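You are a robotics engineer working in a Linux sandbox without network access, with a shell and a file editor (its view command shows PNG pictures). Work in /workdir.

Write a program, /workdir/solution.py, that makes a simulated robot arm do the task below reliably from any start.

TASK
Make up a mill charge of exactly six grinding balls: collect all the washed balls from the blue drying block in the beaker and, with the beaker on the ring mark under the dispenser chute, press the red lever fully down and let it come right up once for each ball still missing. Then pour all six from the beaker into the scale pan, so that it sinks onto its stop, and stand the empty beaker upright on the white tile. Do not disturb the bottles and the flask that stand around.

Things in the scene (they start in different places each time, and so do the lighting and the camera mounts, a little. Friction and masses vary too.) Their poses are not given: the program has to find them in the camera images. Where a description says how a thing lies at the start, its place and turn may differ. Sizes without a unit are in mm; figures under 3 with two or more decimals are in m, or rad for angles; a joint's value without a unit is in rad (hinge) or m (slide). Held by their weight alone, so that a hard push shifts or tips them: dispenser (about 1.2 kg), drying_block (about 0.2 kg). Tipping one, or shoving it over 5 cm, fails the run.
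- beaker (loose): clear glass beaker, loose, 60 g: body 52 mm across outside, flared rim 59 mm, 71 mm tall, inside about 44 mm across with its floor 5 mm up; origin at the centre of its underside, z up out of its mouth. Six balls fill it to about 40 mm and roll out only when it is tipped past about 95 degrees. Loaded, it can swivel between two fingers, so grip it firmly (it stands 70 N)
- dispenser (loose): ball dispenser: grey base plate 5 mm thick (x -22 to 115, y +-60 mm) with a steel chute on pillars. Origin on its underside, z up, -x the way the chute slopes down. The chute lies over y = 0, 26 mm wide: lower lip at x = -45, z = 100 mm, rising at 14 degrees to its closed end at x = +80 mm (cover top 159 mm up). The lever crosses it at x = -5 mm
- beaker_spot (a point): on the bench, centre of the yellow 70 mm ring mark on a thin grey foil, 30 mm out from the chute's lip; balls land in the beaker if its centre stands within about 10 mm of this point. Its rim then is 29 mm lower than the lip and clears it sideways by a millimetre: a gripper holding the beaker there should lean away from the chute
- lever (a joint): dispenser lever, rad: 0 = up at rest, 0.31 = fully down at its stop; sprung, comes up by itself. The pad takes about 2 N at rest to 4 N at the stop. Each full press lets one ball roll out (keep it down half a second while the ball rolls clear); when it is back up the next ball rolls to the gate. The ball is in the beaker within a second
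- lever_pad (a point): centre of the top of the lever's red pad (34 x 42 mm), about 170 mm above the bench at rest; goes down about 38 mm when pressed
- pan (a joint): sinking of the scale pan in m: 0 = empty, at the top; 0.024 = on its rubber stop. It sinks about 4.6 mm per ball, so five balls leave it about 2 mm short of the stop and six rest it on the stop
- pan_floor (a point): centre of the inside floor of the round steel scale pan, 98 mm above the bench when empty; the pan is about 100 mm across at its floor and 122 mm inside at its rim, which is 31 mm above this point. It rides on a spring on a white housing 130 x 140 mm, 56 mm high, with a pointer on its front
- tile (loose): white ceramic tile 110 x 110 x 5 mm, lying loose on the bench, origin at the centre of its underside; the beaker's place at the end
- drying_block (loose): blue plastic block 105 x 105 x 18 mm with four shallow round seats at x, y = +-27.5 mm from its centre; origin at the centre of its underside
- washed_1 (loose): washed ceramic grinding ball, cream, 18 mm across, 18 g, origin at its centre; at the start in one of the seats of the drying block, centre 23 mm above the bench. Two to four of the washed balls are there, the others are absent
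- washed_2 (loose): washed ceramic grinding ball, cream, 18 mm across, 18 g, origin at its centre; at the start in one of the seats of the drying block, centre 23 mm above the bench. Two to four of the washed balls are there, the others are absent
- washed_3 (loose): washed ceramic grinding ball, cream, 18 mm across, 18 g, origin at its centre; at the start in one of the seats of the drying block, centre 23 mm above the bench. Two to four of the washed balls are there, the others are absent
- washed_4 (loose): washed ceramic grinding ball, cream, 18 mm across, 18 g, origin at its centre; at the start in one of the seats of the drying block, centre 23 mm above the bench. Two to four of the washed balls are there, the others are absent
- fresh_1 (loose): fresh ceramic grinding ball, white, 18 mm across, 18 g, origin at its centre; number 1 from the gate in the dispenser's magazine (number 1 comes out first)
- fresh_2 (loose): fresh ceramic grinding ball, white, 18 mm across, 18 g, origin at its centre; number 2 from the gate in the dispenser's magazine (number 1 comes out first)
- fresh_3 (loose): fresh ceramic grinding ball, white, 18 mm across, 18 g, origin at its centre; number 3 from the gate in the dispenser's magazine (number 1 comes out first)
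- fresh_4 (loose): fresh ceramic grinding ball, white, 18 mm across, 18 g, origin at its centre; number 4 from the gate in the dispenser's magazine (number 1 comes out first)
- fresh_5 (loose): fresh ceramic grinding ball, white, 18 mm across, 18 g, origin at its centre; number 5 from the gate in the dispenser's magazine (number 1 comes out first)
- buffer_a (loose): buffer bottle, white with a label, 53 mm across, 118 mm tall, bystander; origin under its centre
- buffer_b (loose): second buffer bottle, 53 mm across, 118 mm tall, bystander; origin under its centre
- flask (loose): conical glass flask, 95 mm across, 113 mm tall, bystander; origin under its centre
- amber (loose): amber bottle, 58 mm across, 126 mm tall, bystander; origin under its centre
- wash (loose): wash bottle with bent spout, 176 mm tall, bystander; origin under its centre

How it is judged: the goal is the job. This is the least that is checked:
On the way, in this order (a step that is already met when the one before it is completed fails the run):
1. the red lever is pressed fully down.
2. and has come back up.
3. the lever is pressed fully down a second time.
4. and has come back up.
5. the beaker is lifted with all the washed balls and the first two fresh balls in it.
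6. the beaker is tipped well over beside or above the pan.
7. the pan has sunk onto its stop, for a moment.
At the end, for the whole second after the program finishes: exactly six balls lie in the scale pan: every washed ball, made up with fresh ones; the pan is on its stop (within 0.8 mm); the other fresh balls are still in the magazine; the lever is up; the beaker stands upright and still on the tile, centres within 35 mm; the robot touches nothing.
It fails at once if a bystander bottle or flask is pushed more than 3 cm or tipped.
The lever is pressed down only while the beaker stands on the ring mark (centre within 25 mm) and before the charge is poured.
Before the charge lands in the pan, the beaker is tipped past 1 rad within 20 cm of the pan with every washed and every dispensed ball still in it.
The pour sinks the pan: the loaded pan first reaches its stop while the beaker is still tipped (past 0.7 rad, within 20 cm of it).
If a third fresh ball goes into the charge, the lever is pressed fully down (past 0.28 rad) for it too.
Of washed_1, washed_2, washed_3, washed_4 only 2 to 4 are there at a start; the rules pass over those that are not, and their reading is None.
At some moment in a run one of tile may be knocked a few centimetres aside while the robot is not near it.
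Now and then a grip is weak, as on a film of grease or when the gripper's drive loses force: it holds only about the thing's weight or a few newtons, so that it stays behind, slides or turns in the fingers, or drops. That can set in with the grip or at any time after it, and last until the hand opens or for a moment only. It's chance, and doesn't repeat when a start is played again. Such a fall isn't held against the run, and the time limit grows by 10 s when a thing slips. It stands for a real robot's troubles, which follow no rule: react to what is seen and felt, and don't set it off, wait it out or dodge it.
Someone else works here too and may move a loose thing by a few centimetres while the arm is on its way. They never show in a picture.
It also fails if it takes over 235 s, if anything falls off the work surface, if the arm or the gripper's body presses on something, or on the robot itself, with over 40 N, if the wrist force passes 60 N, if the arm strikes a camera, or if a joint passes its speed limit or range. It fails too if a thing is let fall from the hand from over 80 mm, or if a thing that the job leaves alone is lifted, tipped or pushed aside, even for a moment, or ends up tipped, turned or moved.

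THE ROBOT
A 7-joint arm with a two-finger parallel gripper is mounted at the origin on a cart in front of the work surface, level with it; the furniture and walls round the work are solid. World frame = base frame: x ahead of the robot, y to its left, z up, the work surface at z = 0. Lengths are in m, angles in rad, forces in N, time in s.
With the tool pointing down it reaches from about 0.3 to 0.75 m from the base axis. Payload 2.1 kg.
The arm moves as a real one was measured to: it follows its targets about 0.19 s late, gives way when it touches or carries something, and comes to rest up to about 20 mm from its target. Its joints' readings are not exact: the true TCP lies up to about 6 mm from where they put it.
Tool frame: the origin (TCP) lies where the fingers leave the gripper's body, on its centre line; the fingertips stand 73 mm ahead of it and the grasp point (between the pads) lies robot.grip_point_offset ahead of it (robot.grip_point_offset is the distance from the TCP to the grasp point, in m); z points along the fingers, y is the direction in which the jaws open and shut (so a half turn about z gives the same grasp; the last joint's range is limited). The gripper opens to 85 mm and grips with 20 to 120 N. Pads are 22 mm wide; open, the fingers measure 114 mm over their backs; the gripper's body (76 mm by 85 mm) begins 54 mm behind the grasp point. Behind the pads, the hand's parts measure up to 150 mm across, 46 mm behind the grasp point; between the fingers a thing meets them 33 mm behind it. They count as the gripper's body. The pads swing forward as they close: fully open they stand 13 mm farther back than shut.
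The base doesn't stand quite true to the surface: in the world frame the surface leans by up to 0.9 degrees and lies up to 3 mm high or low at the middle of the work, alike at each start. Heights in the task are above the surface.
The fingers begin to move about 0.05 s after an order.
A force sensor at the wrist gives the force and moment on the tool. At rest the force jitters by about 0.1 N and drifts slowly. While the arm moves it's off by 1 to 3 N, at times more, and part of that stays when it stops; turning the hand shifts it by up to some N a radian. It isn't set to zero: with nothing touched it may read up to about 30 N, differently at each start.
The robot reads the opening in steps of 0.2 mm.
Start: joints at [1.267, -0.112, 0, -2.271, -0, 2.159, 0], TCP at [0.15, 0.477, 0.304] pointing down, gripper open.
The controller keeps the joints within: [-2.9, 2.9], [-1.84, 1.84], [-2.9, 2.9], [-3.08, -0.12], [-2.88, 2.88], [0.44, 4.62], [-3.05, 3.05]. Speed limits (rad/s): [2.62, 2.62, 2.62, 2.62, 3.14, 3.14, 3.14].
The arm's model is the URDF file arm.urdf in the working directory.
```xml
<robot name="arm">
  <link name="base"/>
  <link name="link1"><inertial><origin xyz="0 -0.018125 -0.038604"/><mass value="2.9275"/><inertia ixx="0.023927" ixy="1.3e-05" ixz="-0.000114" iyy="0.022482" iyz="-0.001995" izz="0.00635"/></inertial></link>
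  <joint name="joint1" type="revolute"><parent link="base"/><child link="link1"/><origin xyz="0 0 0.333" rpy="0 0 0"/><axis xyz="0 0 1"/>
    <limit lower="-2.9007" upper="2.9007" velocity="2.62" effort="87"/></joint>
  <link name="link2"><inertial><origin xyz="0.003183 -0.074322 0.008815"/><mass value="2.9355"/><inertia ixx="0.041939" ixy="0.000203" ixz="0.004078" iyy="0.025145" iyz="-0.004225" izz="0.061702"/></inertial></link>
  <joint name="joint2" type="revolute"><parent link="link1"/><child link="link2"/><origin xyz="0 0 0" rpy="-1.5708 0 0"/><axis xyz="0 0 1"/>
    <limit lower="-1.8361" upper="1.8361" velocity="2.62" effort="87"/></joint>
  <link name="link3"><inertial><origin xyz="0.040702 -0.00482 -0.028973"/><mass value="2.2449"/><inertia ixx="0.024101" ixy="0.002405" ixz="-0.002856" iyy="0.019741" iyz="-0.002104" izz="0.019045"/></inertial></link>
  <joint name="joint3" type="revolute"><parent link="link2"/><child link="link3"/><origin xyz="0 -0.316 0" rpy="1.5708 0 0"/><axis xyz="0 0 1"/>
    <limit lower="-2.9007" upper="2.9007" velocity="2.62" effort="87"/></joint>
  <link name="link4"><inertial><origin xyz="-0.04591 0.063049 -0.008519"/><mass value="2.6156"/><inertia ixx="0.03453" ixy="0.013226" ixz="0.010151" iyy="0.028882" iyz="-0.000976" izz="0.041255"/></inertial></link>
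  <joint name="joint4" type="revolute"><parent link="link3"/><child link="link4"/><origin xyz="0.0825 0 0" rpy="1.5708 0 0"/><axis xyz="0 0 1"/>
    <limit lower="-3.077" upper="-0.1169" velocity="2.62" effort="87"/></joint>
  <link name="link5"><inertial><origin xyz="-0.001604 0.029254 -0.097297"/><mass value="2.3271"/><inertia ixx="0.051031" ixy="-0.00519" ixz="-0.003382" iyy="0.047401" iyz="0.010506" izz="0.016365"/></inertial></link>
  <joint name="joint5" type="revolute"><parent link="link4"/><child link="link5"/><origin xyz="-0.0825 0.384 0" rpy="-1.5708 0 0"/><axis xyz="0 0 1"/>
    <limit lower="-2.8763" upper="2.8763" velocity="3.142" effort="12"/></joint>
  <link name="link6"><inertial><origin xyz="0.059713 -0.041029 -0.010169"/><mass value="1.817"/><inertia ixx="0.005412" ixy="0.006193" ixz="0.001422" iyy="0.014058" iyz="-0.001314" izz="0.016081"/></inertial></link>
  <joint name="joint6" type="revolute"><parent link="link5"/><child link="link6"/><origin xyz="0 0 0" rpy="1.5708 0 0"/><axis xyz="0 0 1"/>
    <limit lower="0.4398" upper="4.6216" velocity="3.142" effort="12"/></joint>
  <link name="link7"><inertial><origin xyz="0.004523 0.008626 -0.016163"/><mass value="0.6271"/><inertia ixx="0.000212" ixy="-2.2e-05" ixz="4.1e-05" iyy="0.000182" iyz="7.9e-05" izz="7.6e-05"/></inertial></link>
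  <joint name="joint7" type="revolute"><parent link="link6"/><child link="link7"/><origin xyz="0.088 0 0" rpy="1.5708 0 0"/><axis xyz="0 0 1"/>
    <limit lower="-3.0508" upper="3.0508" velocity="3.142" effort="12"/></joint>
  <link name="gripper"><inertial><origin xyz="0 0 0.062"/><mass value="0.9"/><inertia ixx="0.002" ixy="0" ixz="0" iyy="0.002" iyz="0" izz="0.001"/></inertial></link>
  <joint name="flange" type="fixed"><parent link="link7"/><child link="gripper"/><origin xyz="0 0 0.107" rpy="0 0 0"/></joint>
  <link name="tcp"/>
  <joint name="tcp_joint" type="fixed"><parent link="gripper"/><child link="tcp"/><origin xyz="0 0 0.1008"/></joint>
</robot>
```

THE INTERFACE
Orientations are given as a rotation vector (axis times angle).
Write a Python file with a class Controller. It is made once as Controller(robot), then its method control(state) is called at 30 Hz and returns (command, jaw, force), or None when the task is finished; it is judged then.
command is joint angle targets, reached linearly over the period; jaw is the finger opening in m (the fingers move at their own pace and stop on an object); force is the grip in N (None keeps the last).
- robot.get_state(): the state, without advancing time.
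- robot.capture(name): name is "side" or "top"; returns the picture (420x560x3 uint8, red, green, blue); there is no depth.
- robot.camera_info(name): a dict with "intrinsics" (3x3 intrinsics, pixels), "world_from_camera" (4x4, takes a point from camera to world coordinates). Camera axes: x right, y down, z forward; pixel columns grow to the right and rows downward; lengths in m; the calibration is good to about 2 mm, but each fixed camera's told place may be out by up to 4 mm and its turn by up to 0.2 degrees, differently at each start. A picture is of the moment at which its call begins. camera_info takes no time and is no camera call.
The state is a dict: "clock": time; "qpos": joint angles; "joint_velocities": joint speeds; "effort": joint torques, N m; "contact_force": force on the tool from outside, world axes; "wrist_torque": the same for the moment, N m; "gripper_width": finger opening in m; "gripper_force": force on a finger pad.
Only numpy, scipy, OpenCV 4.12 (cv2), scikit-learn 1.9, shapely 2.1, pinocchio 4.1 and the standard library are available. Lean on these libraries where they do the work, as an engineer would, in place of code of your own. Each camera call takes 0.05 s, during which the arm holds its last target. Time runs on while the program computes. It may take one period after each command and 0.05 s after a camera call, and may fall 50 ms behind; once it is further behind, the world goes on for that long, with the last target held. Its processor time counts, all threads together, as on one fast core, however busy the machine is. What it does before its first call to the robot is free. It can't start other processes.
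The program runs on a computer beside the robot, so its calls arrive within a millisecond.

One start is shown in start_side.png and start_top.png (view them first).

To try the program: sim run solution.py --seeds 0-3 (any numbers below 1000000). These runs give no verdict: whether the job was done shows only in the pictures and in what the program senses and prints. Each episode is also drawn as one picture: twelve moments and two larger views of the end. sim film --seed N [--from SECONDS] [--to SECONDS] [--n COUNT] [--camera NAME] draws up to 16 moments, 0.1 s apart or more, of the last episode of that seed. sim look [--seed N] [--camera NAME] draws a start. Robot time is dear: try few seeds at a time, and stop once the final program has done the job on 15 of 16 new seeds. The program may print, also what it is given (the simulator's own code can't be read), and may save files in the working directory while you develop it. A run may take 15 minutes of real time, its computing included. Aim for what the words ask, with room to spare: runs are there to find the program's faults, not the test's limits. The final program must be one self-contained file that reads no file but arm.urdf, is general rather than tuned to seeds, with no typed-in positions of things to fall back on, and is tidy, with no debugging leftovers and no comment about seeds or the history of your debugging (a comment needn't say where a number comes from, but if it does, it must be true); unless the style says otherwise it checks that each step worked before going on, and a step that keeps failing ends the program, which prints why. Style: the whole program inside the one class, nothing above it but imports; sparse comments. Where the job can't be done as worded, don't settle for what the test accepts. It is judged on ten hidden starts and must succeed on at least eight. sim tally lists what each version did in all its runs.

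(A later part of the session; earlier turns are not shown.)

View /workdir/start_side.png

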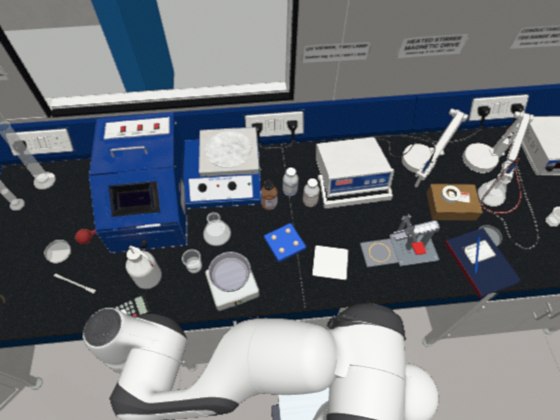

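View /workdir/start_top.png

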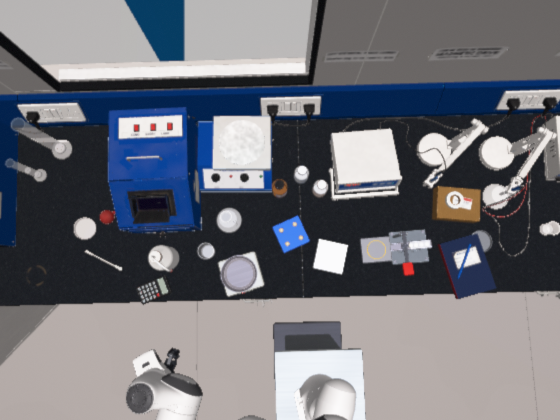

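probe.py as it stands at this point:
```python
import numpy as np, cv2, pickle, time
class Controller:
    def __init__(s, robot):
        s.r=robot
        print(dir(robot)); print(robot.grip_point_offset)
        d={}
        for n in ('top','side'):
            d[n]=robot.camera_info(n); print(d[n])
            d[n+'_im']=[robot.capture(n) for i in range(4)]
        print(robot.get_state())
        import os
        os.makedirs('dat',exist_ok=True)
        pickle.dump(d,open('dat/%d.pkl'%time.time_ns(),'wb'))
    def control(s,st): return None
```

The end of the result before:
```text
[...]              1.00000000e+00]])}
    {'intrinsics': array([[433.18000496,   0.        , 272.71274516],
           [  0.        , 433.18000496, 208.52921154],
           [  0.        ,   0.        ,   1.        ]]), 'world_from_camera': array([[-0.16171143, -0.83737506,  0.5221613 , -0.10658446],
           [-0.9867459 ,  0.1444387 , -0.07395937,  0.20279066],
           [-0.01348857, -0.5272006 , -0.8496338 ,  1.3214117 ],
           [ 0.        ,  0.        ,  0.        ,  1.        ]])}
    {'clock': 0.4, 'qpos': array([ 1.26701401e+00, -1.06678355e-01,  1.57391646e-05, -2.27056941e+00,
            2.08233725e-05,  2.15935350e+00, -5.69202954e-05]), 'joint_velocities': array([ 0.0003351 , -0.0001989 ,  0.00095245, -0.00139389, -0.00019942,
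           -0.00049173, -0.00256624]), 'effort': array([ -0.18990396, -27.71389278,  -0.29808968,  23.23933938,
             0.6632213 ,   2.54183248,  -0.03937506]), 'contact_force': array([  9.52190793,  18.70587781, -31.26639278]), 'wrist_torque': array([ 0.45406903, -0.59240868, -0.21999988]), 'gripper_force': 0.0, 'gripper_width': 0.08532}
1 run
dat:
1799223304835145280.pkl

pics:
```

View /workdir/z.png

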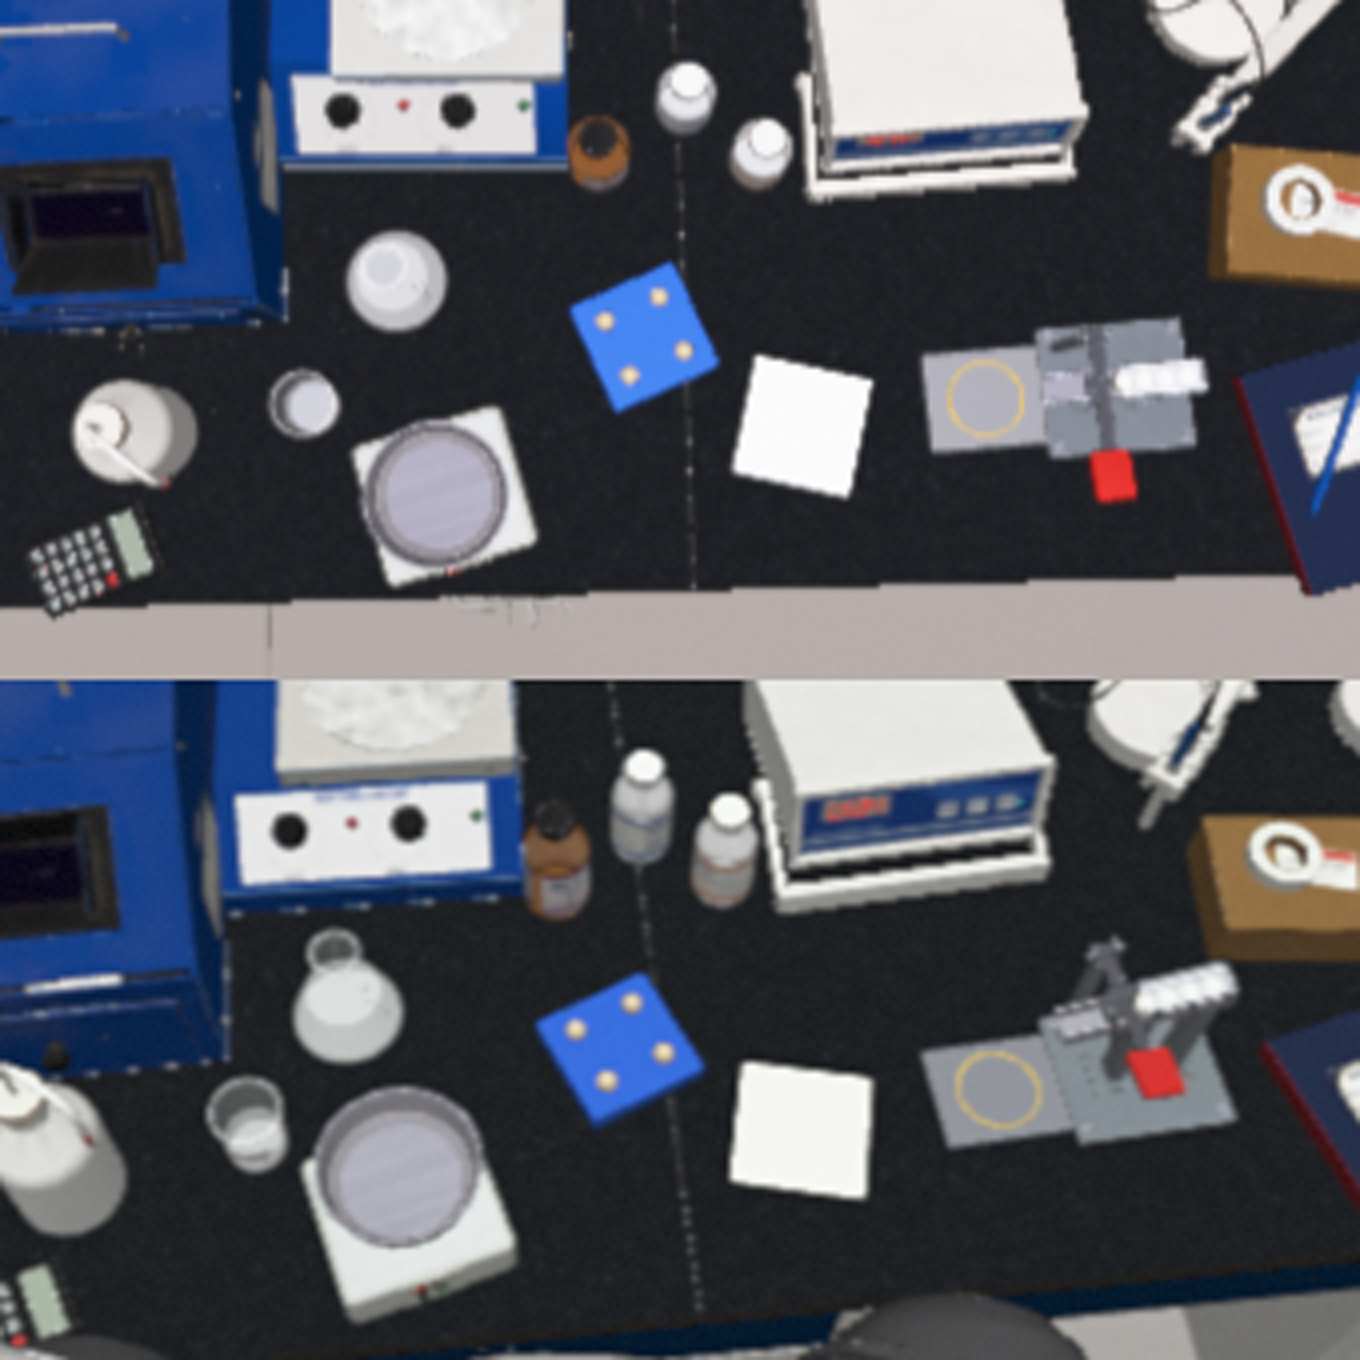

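```bash
cd /workdir; sed -i 's/print(dir(robot)); print(robot.grip_point_offset)/pass/; s/; print(d\[n\])//; s/print(robot.get_state())/d["st"]=robot.get_state()/' probe.py; rm dat/*; for i in $(seq 0 15); do sim run probe.py --seeds $i >/dev/null; mv dat/1*_*.pkl /dev/null 2>/dev/null; mv $(ls dat/1??????????*.pkl) dat/s$i.pkl; done; ls dat pics
cat > v.py <<'E'
import pickle,numpy as np,cv2
def ortho(im,ci,z=0,x=(0.3,0.85),y=(-0.6,0.75),res=0.002):
    K=ci['intrinsics'];T=np.linalg.inv(ci['world_from_camera'])
    X,Y=np.meshgrid(np.arange(x[1],x[0],-res),np.arange(y[1],y[0],-res),indexing='ij')
    P=np.stack([X,Y,0*X+z],-1)@T[:3,:3].T+T[:3,3];u=P@K.T;u=(u[...,:2]/u[...,2:]).astype(np.float32)
    return cv2.remap(im,u[...,0],u[...,1],cv2.INTER_CUBIC)
if __name__=='__main__':
  for k in range(2):
    ims=[]
    for i in range(8*k,8*k+8):
        d=pickle.load(open(f'dat/s{i}.pkl','rb'))
        o=ortho(d['top_im'][0],d['top'])[...,::-1].copy();cv2.putText(o,str(i),(5,25),0,1,(0,255,0),2);ims.append(o)
        print(i,d['top']['world_from_camera'][:3,3].round(3),d['side']['world_from_camera'][:3,3].round(3),d['top']['intrinsics'][0].round(1),np.std(np.array(d['top_im'],float),0).mean())
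    cv2.imwrite(f'z{k}.png',np.vstack([np.hstack(ims[j:j+2]) for j in range(0,8,2)]))
E
python v.py
```

View /workdir/z0.png

View /workdir/z1.png

```text
dat:
s0.pkl
s1.pkl
s10.pkl
s11.pkl
s12.pkl
s13.pkl
s14.pkl
s15.pkl
s2.pkl
s3.pkl
s4.pkl
s5.pkl
s6.pkl
s7.pkl
s8.pkl
s9.pkl

pics:
0 [0.463 0.125 1.681] [-0.107  0.203  1.321] [452.9   0.  280.4] 0.47732602967017584
1 [0.465 0.113 1.678] [-0.089  0.208  1.344] [452.9   0.  280.4] 0.4925301902833223
2 [0.45  0.107 1.704] [-0.084  0.202  1.339] [452.9   0.  280.4] 0.494175356831233
3 [0.465 0.106 1.7  ] [-0.107  0.198  1.335] [452.9   0.  280.4] 0.474653311574294
4 [0.467 0.113 1.675] [-0.099  0.21   1.345] [452.9   0.  280.4] 0.50586674822622
5 [0.44  0.113 1.706] [-0.076  0.199  1.328] [452.9   0.  280.4] 0.5048369127241292
6 [0.448 0.094 1.702] [-0.103  0.195  1.345] [452.9   0.  280.4] 0.47181481754565124
7 [0.467 0.124 1.673] [-0.105  0.182  1.314] [452.9   0.  280.4] 0.5053987873921532
8 [0.44  0.12  1.695] [-0.078  0.213  1.336] [452.9   0.  280.4] 0.4995070579609302
9 [0.435 0.106 1.703] [-0.088  0.183  1.33 ] [452.9   0.  280.4] 0.5042980525822984
10 [0.454 0.11  1.708] [-0.092  0.221  1.32 ] [452.9   0.  280.4] 0.46117104174285956
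11 [0.443 0.111 1.675] [-0.102  0.2    1.324] [452.9   0.  280.4] 0.49585649061917486
12 [0.447 0.104 1.706] [-0.083  0.188  1.34 ] [452.9   0.  280.4] 0.502489150727082
13 [0.466 0.097 1.682] [-0.079  0.184  1.324] [452.9   0.  280.4] 0.45917401069257163
14 [0.441 0.106 1.675] [-0.073  0.217  1.325] [452.9   0.  280.4] 0.4721543236127876
15 [0.444 0.096 1.674] [-0.072  0.184  1.337] [452.9   0.  280.4] 0.4666972324737983
```

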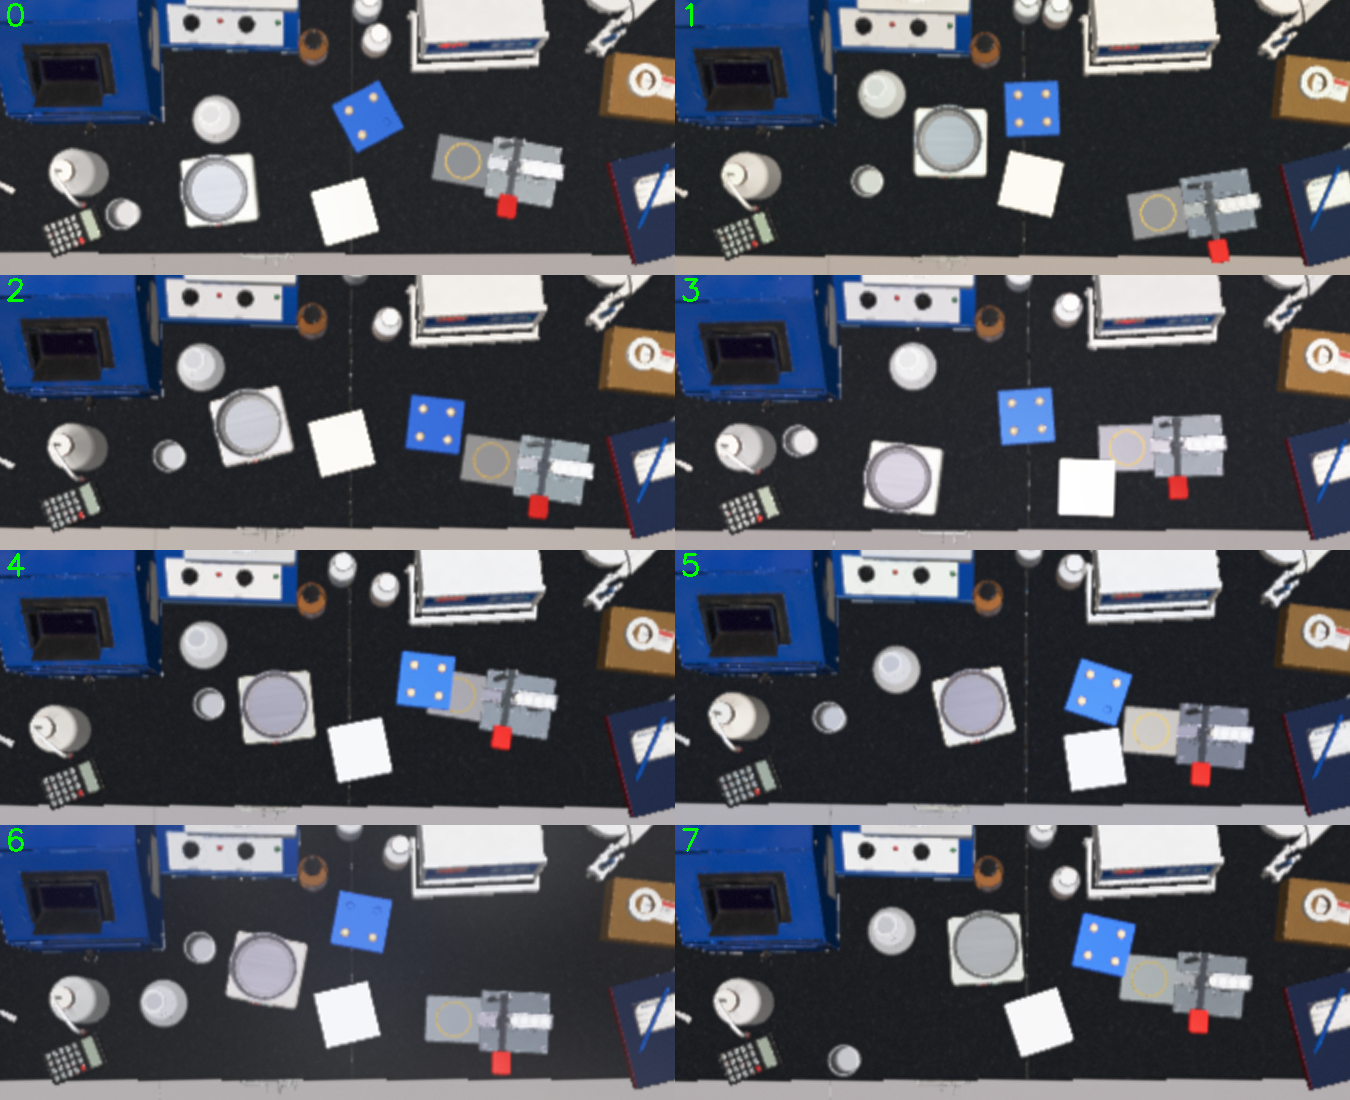

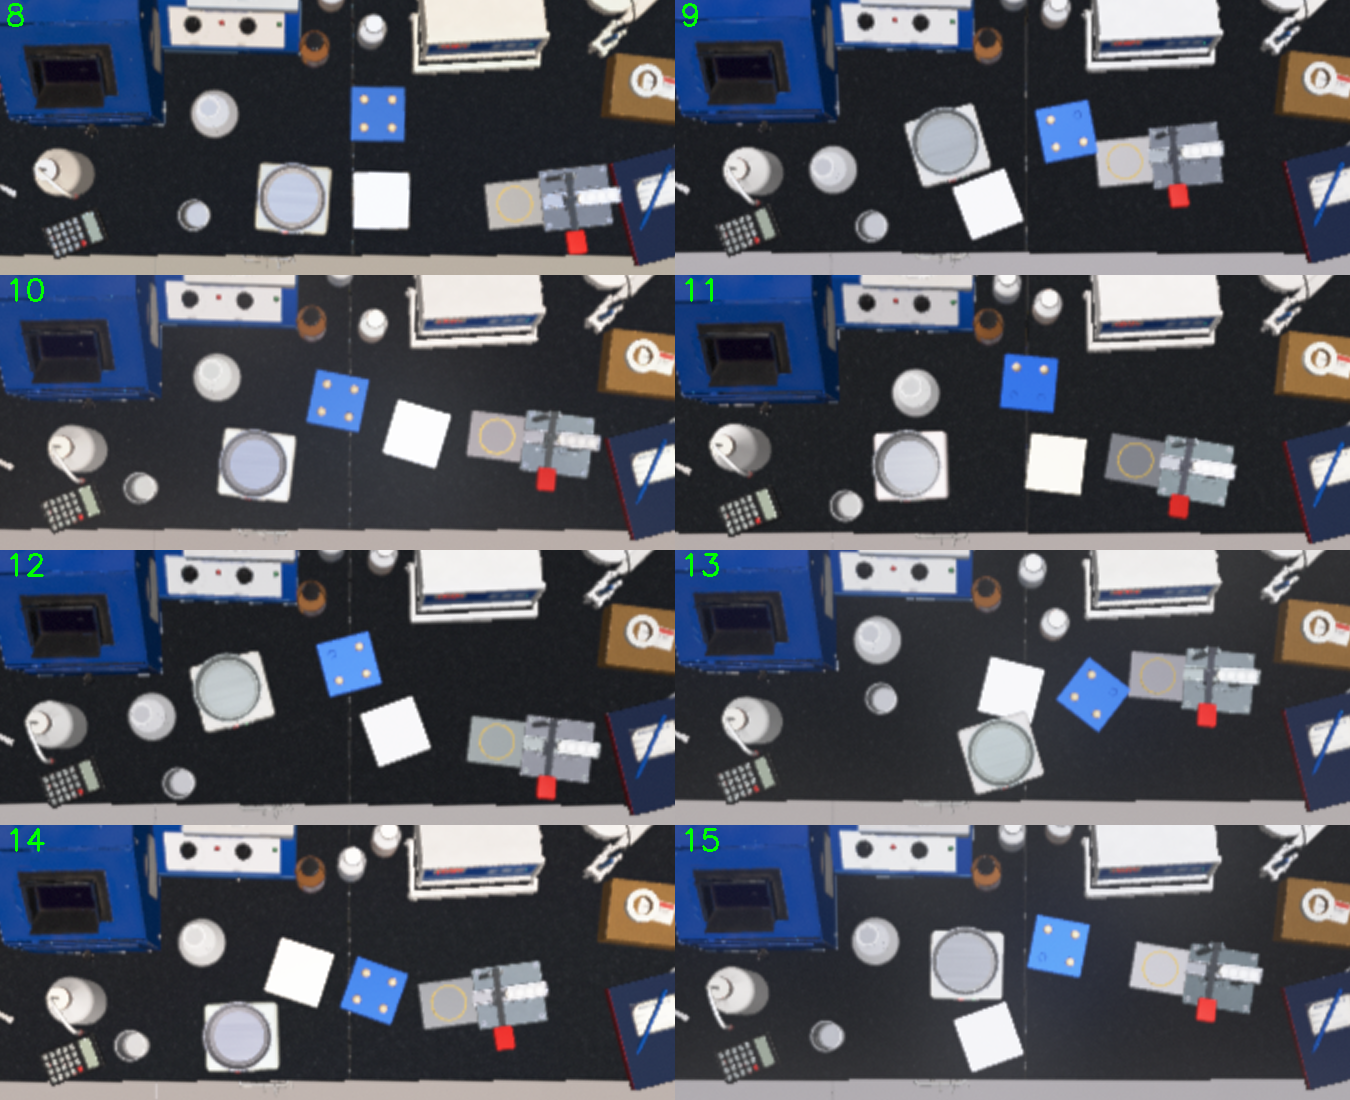

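```bash
cd /workdir; sim run probe.py --seeds 16-47 >/dev/null; python - <<'E'
import glob,os,pickle,cv2,numpy as np
from v import ortho
for i,f in enumerate(sorted(glob.glob('dat/1*.pkl'))): os.rename(f,f'dat/s{16+i}.pkl')
ims=[]
for i in range(16,48):
    d=pickle.load(open(f'dat/s{i}.pkl','rb'))
    o=ortho(d['top_im'][0],d['top'],x=(0.32,0.8),y=(-0.5,0.68),res=0.0026)[...,::-1].copy();cv2.putText(o,str(i),(5,25),0,1,(0,255,0),2);ims.append(o)
ims.append(ims[0]*0)
cv2.imwrite('z0.png',np.vstack([np.hstack(ims[j:j+3]) for j in range(0,33,3)]))
d=pickle.load(open('dat/s4.pkl','rb'))
a=[ortho(d[c+'_im'][0],d[c],x=(0.4,0.7),y=(-0.4,0.0),res=0.0006)[...,::-1] for c in('top','side')]
b=[ortho(d[c+'_im'][0],d[c],x=(0.4,0.7),y=(0.1,0.5),res=0.0006)[...,::-1] for c in('top','side')]
cv2.imwrite('z1.png',np.vstack([np.hstack(a),np.hstack(b)]))
E
```

View /workdir/z0.png

View /workdir/z1.png

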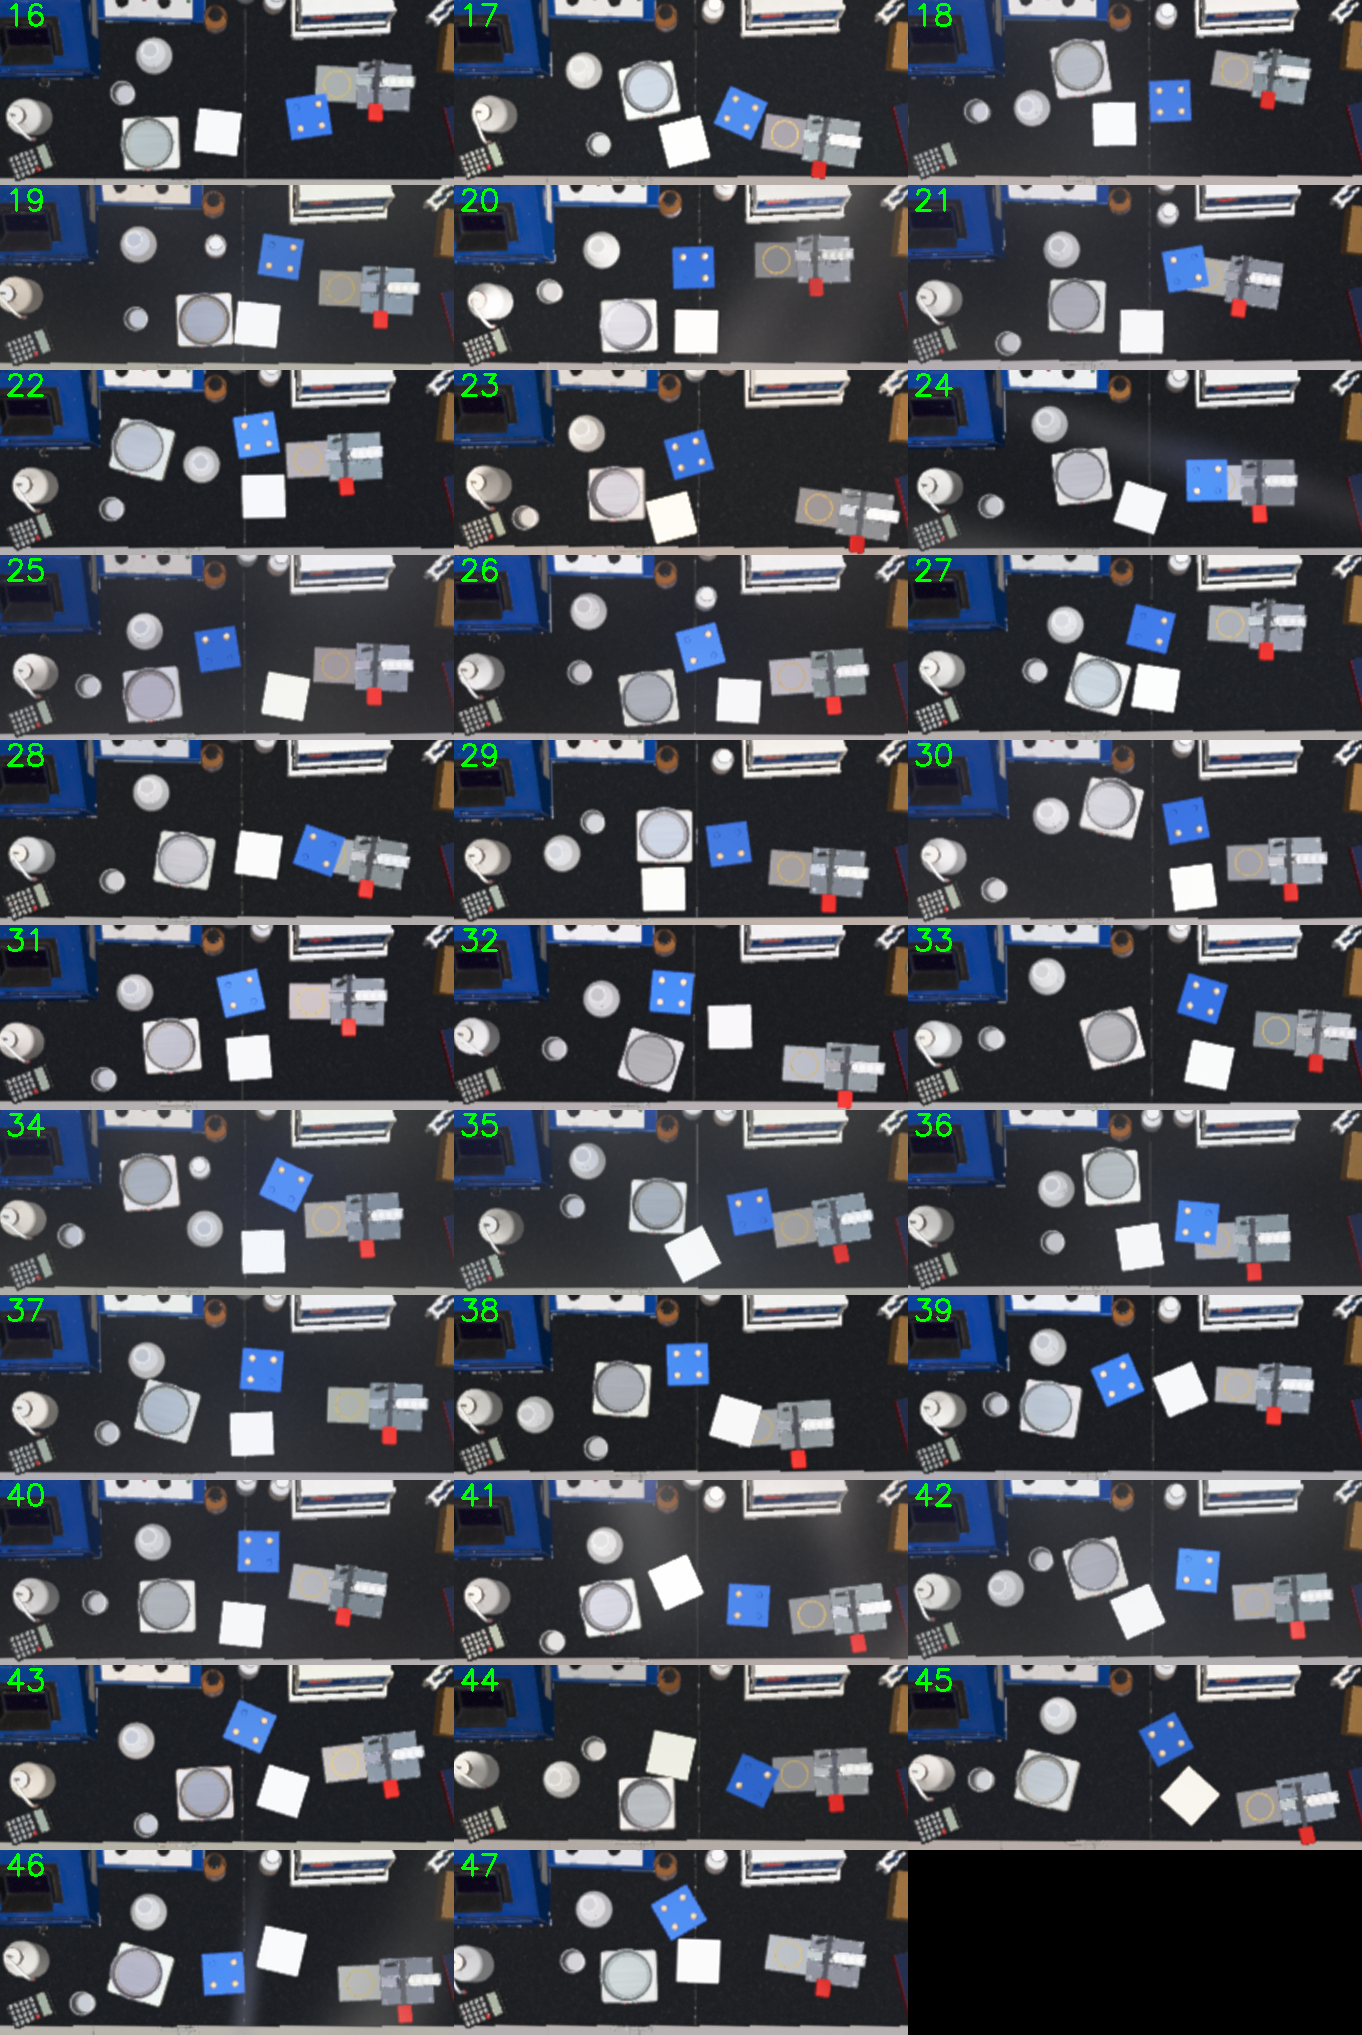

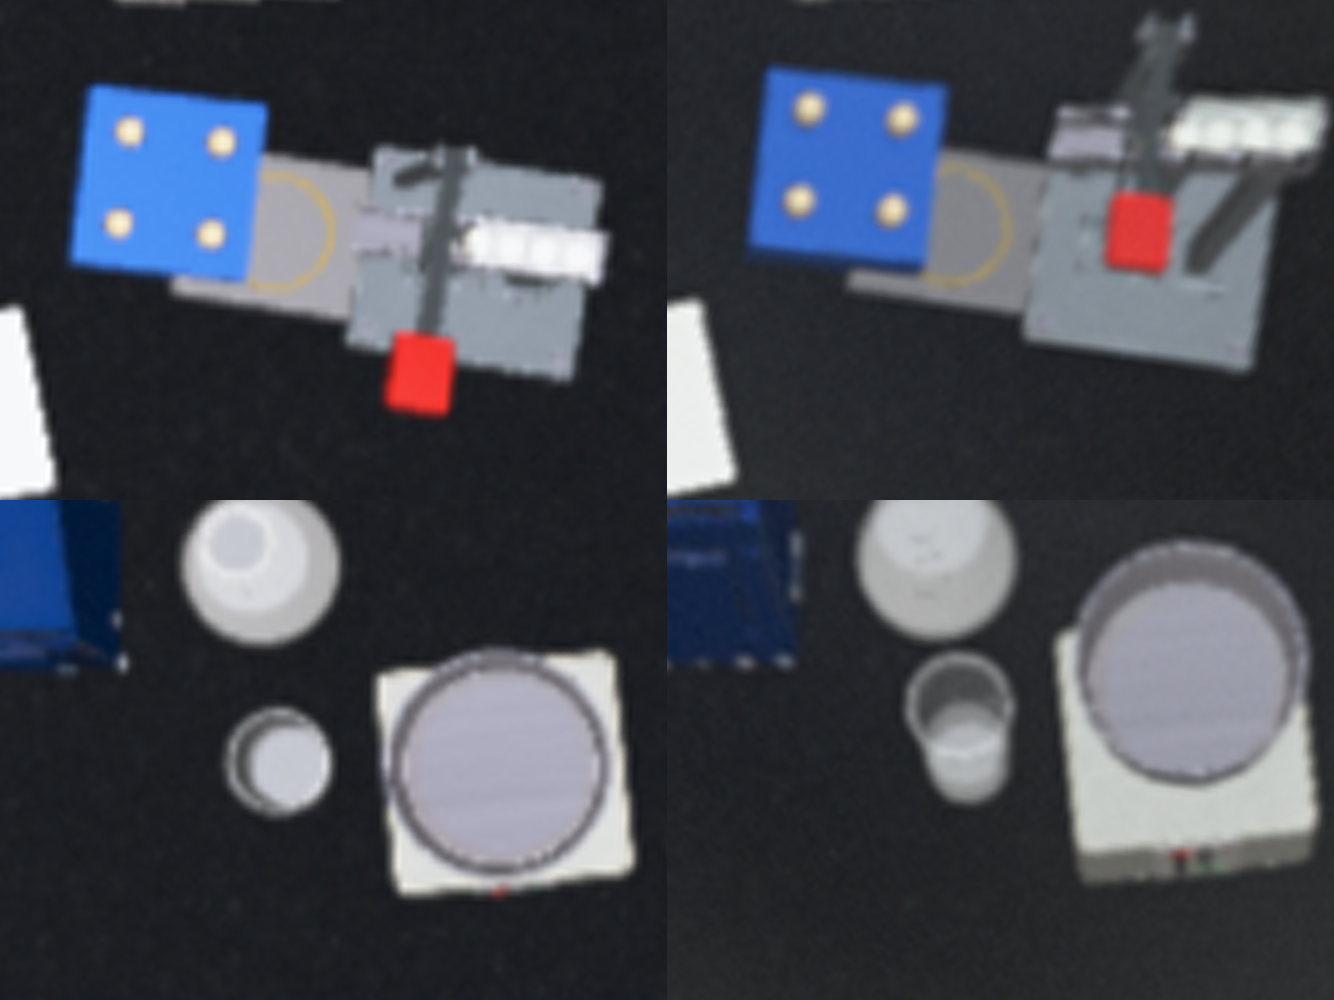

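```bash
cd /workdir; cat > base.py <<'E'
import numpy as np, cv2, pickle, pinocchio as pin
class Controller:
    def __init__(s, robot):
        s.r=robot; s.m=pin.buildModelFromUrdf('arm.urdf'); s.d=s.m.createData(); s.f=s.m.getFrameId('tcp')
        s.st=robot.get_state(); s.q=s.st['qpos'].copy(); s.bias=np.zeros(7); s.jaw=0.085; s.force=40
        s.pose=np.r_[s.fk(s.q)[0],s.q[0],0]; s.log=[]; s.pics=[]; s.tag=''
        s.g=s.run(); s.cams={n:robot.camera_info(n) for n in('top','side')}
    def fk(s,q):
        pin.framesForwardKinematics(s.m,s.d,q); M=s.d.oMf[s.f]; return M.translation+0.0539*M.rotation[:,2],M.rotation.copy()
    def rot(s,yaw,lean):
        return pin.rpy.rpyToMatrix(np.pi,-lean,yaw)
    def ik(s,pose,q):
        R=s.rot(*pose[3:]); p=pose[:3]-0.0539*R[:,2]; q=q.copy()
        for i in range(20):
            J=pin.computeFrameJacobian(s.m,s.d,q,s.f,pin.LOCAL_WORLD_ALIGNED); M=pin.updateFramePlacement(s.m,s.d,s.f)
            e=np.r_[p-M.translation,pin.log3(R@M.rotation.T)]
            if i and np.abs(e).max()<1e-4: break
            Ji=J.T@np.linalg.inv(J@J.T+1e-4*np.eye(6)); n=np.zeros(7); n[2]=-0.03*q[2]*(i==0)
            q+=Ji@(e-J@n)+n
        return q
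    def move(s,goal,T):
        a=s.pose.copy(); goal=np.array(goal,float); n=int(T*30)
        for k in range(1,n+1):
            t=k/n; s.pose=a+(goal-a)*t*t*(3-2*t); s.q=s.ik(s.pose,s.q); yield
    def wait(s,T,ki=0):
        for k in range(int(T*30)):
            s.bias+=ki/30*(s.q-s.st['qpos']); yield
    def snap(s): s.pics.append((s.st['qpos'].copy(),s.st['gripper_width'],{n:s.r.capture(n) for n in s.cams}))
    def control(s,st):
        s.st=st
        try: next(s.g)
        except StopIteration:
            pickle.dump((s.log,s.pics,s.cams),open('exp.pkl','wb')); return None
        s.log.append(dict(st,ref=s.q.copy(),cmd=s.q+s.bias,p=s.fk(st['qpos'])[0],pref=s.pose.copy()))
        return s.q+s.bias,s.jaw,s.force
E
cat base.py > e1.py; cat >> e1.py <<'E'
    def run(s):
        s.snap(); s.jaw=0
        yield from s.move([.43,.0,.25,0,0],3); yield from s.wait(1.5); yield from s.wait(2,2.5)
        yield from s.move([.43,.01,.06,0,0],2);yield from s.wait(1); yield from s.wait(2,2.5); s.snap()
        yield from s.move([.43,.01,.012,0,0],4);yield from s.wait(1)
        yield from s.move([.43,.01,.07,0,0],1);yield from s.wait(1)
        yield from s.move([.43,.03,.07,0,0],2);yield from s.wait(1)
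        yield from s.move([.45,.03,.07,0,0],2);yield from s.wait(1)
        yield from s.move([.44,-.01,.07,1.57,.8],2.5);yield from s.wait(1); yield from s.wait(2,2.5); s.snap()
        s.jaw=.085; yield from s.wait(1); s.snap()
        yield from s.move([.44,.0,.15,0,.8],2.5);yield from s.wait(1); s.snap()
        yield from s.move([.53,-.15,.15,-1.57,.8],2.5);yield from s.wait(1); s.snap()
E
sim run e1.py --seeds 0
cat > pl.py <<'E'
import pickle,numpy as np,cv2,sys
def plot(t,rows,fn='z0.png'):
    H=220;W=1400;out=[]
    cols=[(0,0,255),(0,160,0),(255,0,0),(0,160,200),(200,0,200),(160,160,0),(0,0,0)]
    for name,y in rows:
        y=np.array(y,float).reshape(len(t),-1);im=np.full((H,W,3),255,np.uint8);lo,hi=y.min(),y.max()+1e-9
        X=lambda v:50+(v-t[0])/(t[-1]-t[0])*(W-60);Y=lambda v:H-10-(v-lo)/(hi-lo)*(H-20)
        for v in np.linspace(lo,hi,5).tolist()+[0]: cv2.line(im,(50,int(Y(v))),(W,int(Y(v))),(210,)*3);cv2.putText(im,'%.3g'%v,(0,int(Y(v))+4),0,.4,(0,0,0))
        for v in np.arange(np.ceil(t[0]),t[-1],max(1,int((t[-1]-t[0])/25))): cv2.line(im,(int(X(v)),0),(int(X(v)),H),(230,)*3);cv2.putText(im,'%d'%v,(int(X(v)),H-2),0,.35,(0,0,0))
        for j in range(y.shape[1]): cv2.polylines(im,[np.c_[X(t),Y(y[:,j])].astype(np.int32)],False,cols[j],1,cv2.LINE_AA)
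        cv2.putText(im,name,(60,15),0,.5,(0,0,0));out.append(im)
    cv2.imwrite(fn,np.vstack(out))
if __name__=='__main__':
    L,P,C=pickle.load(open('exp.pkl','rb'));g=lambda k:np.array([l[k] for l in L]);t=g('clock')
    sh=lambda a:np.vstack([a[:1]]*6+[a[:-6]])
    plot(t,[('ref',g('pref')[:,:3]),('err mm',1e3*(g('p')-sh(g('pref')[:,:3]))),('cmd-q mrad',1e3*(sh(g('cmd'))-g('qpos'))),('F',g('contact_force')-g('contact_force')[0]),('q',g('qpos')),('w',g('gripper_width'))])
E
python pl.py; python -c "
import pickle,numpy as np,cv2
L,P,C=pickle.load(open('exp.pkl','rb'))
cv2.imwrite('z1.png',cv2.resize(np.vstack([np.hstack([p[2][c][170:330,220:420] for p in P[k:k+3]]) for k in (0,3) for c in C])[...,::-1],None,fx=2.4,fy=2.4,interpolation=cv2.INTER_CUBIC))"
```

View /workdir/z0.png

View /workdir/z1.png

```text
seed 0: ran (39.9 s)
  peaks (forces smoothed over 0.04 s; joint_speed as a share of its limit): {'wrist_N': 6.17, 'joint_speed': 0.86}
seed 0 drawn, picture: /workdir/pics/film_50_0.png
1 run
```

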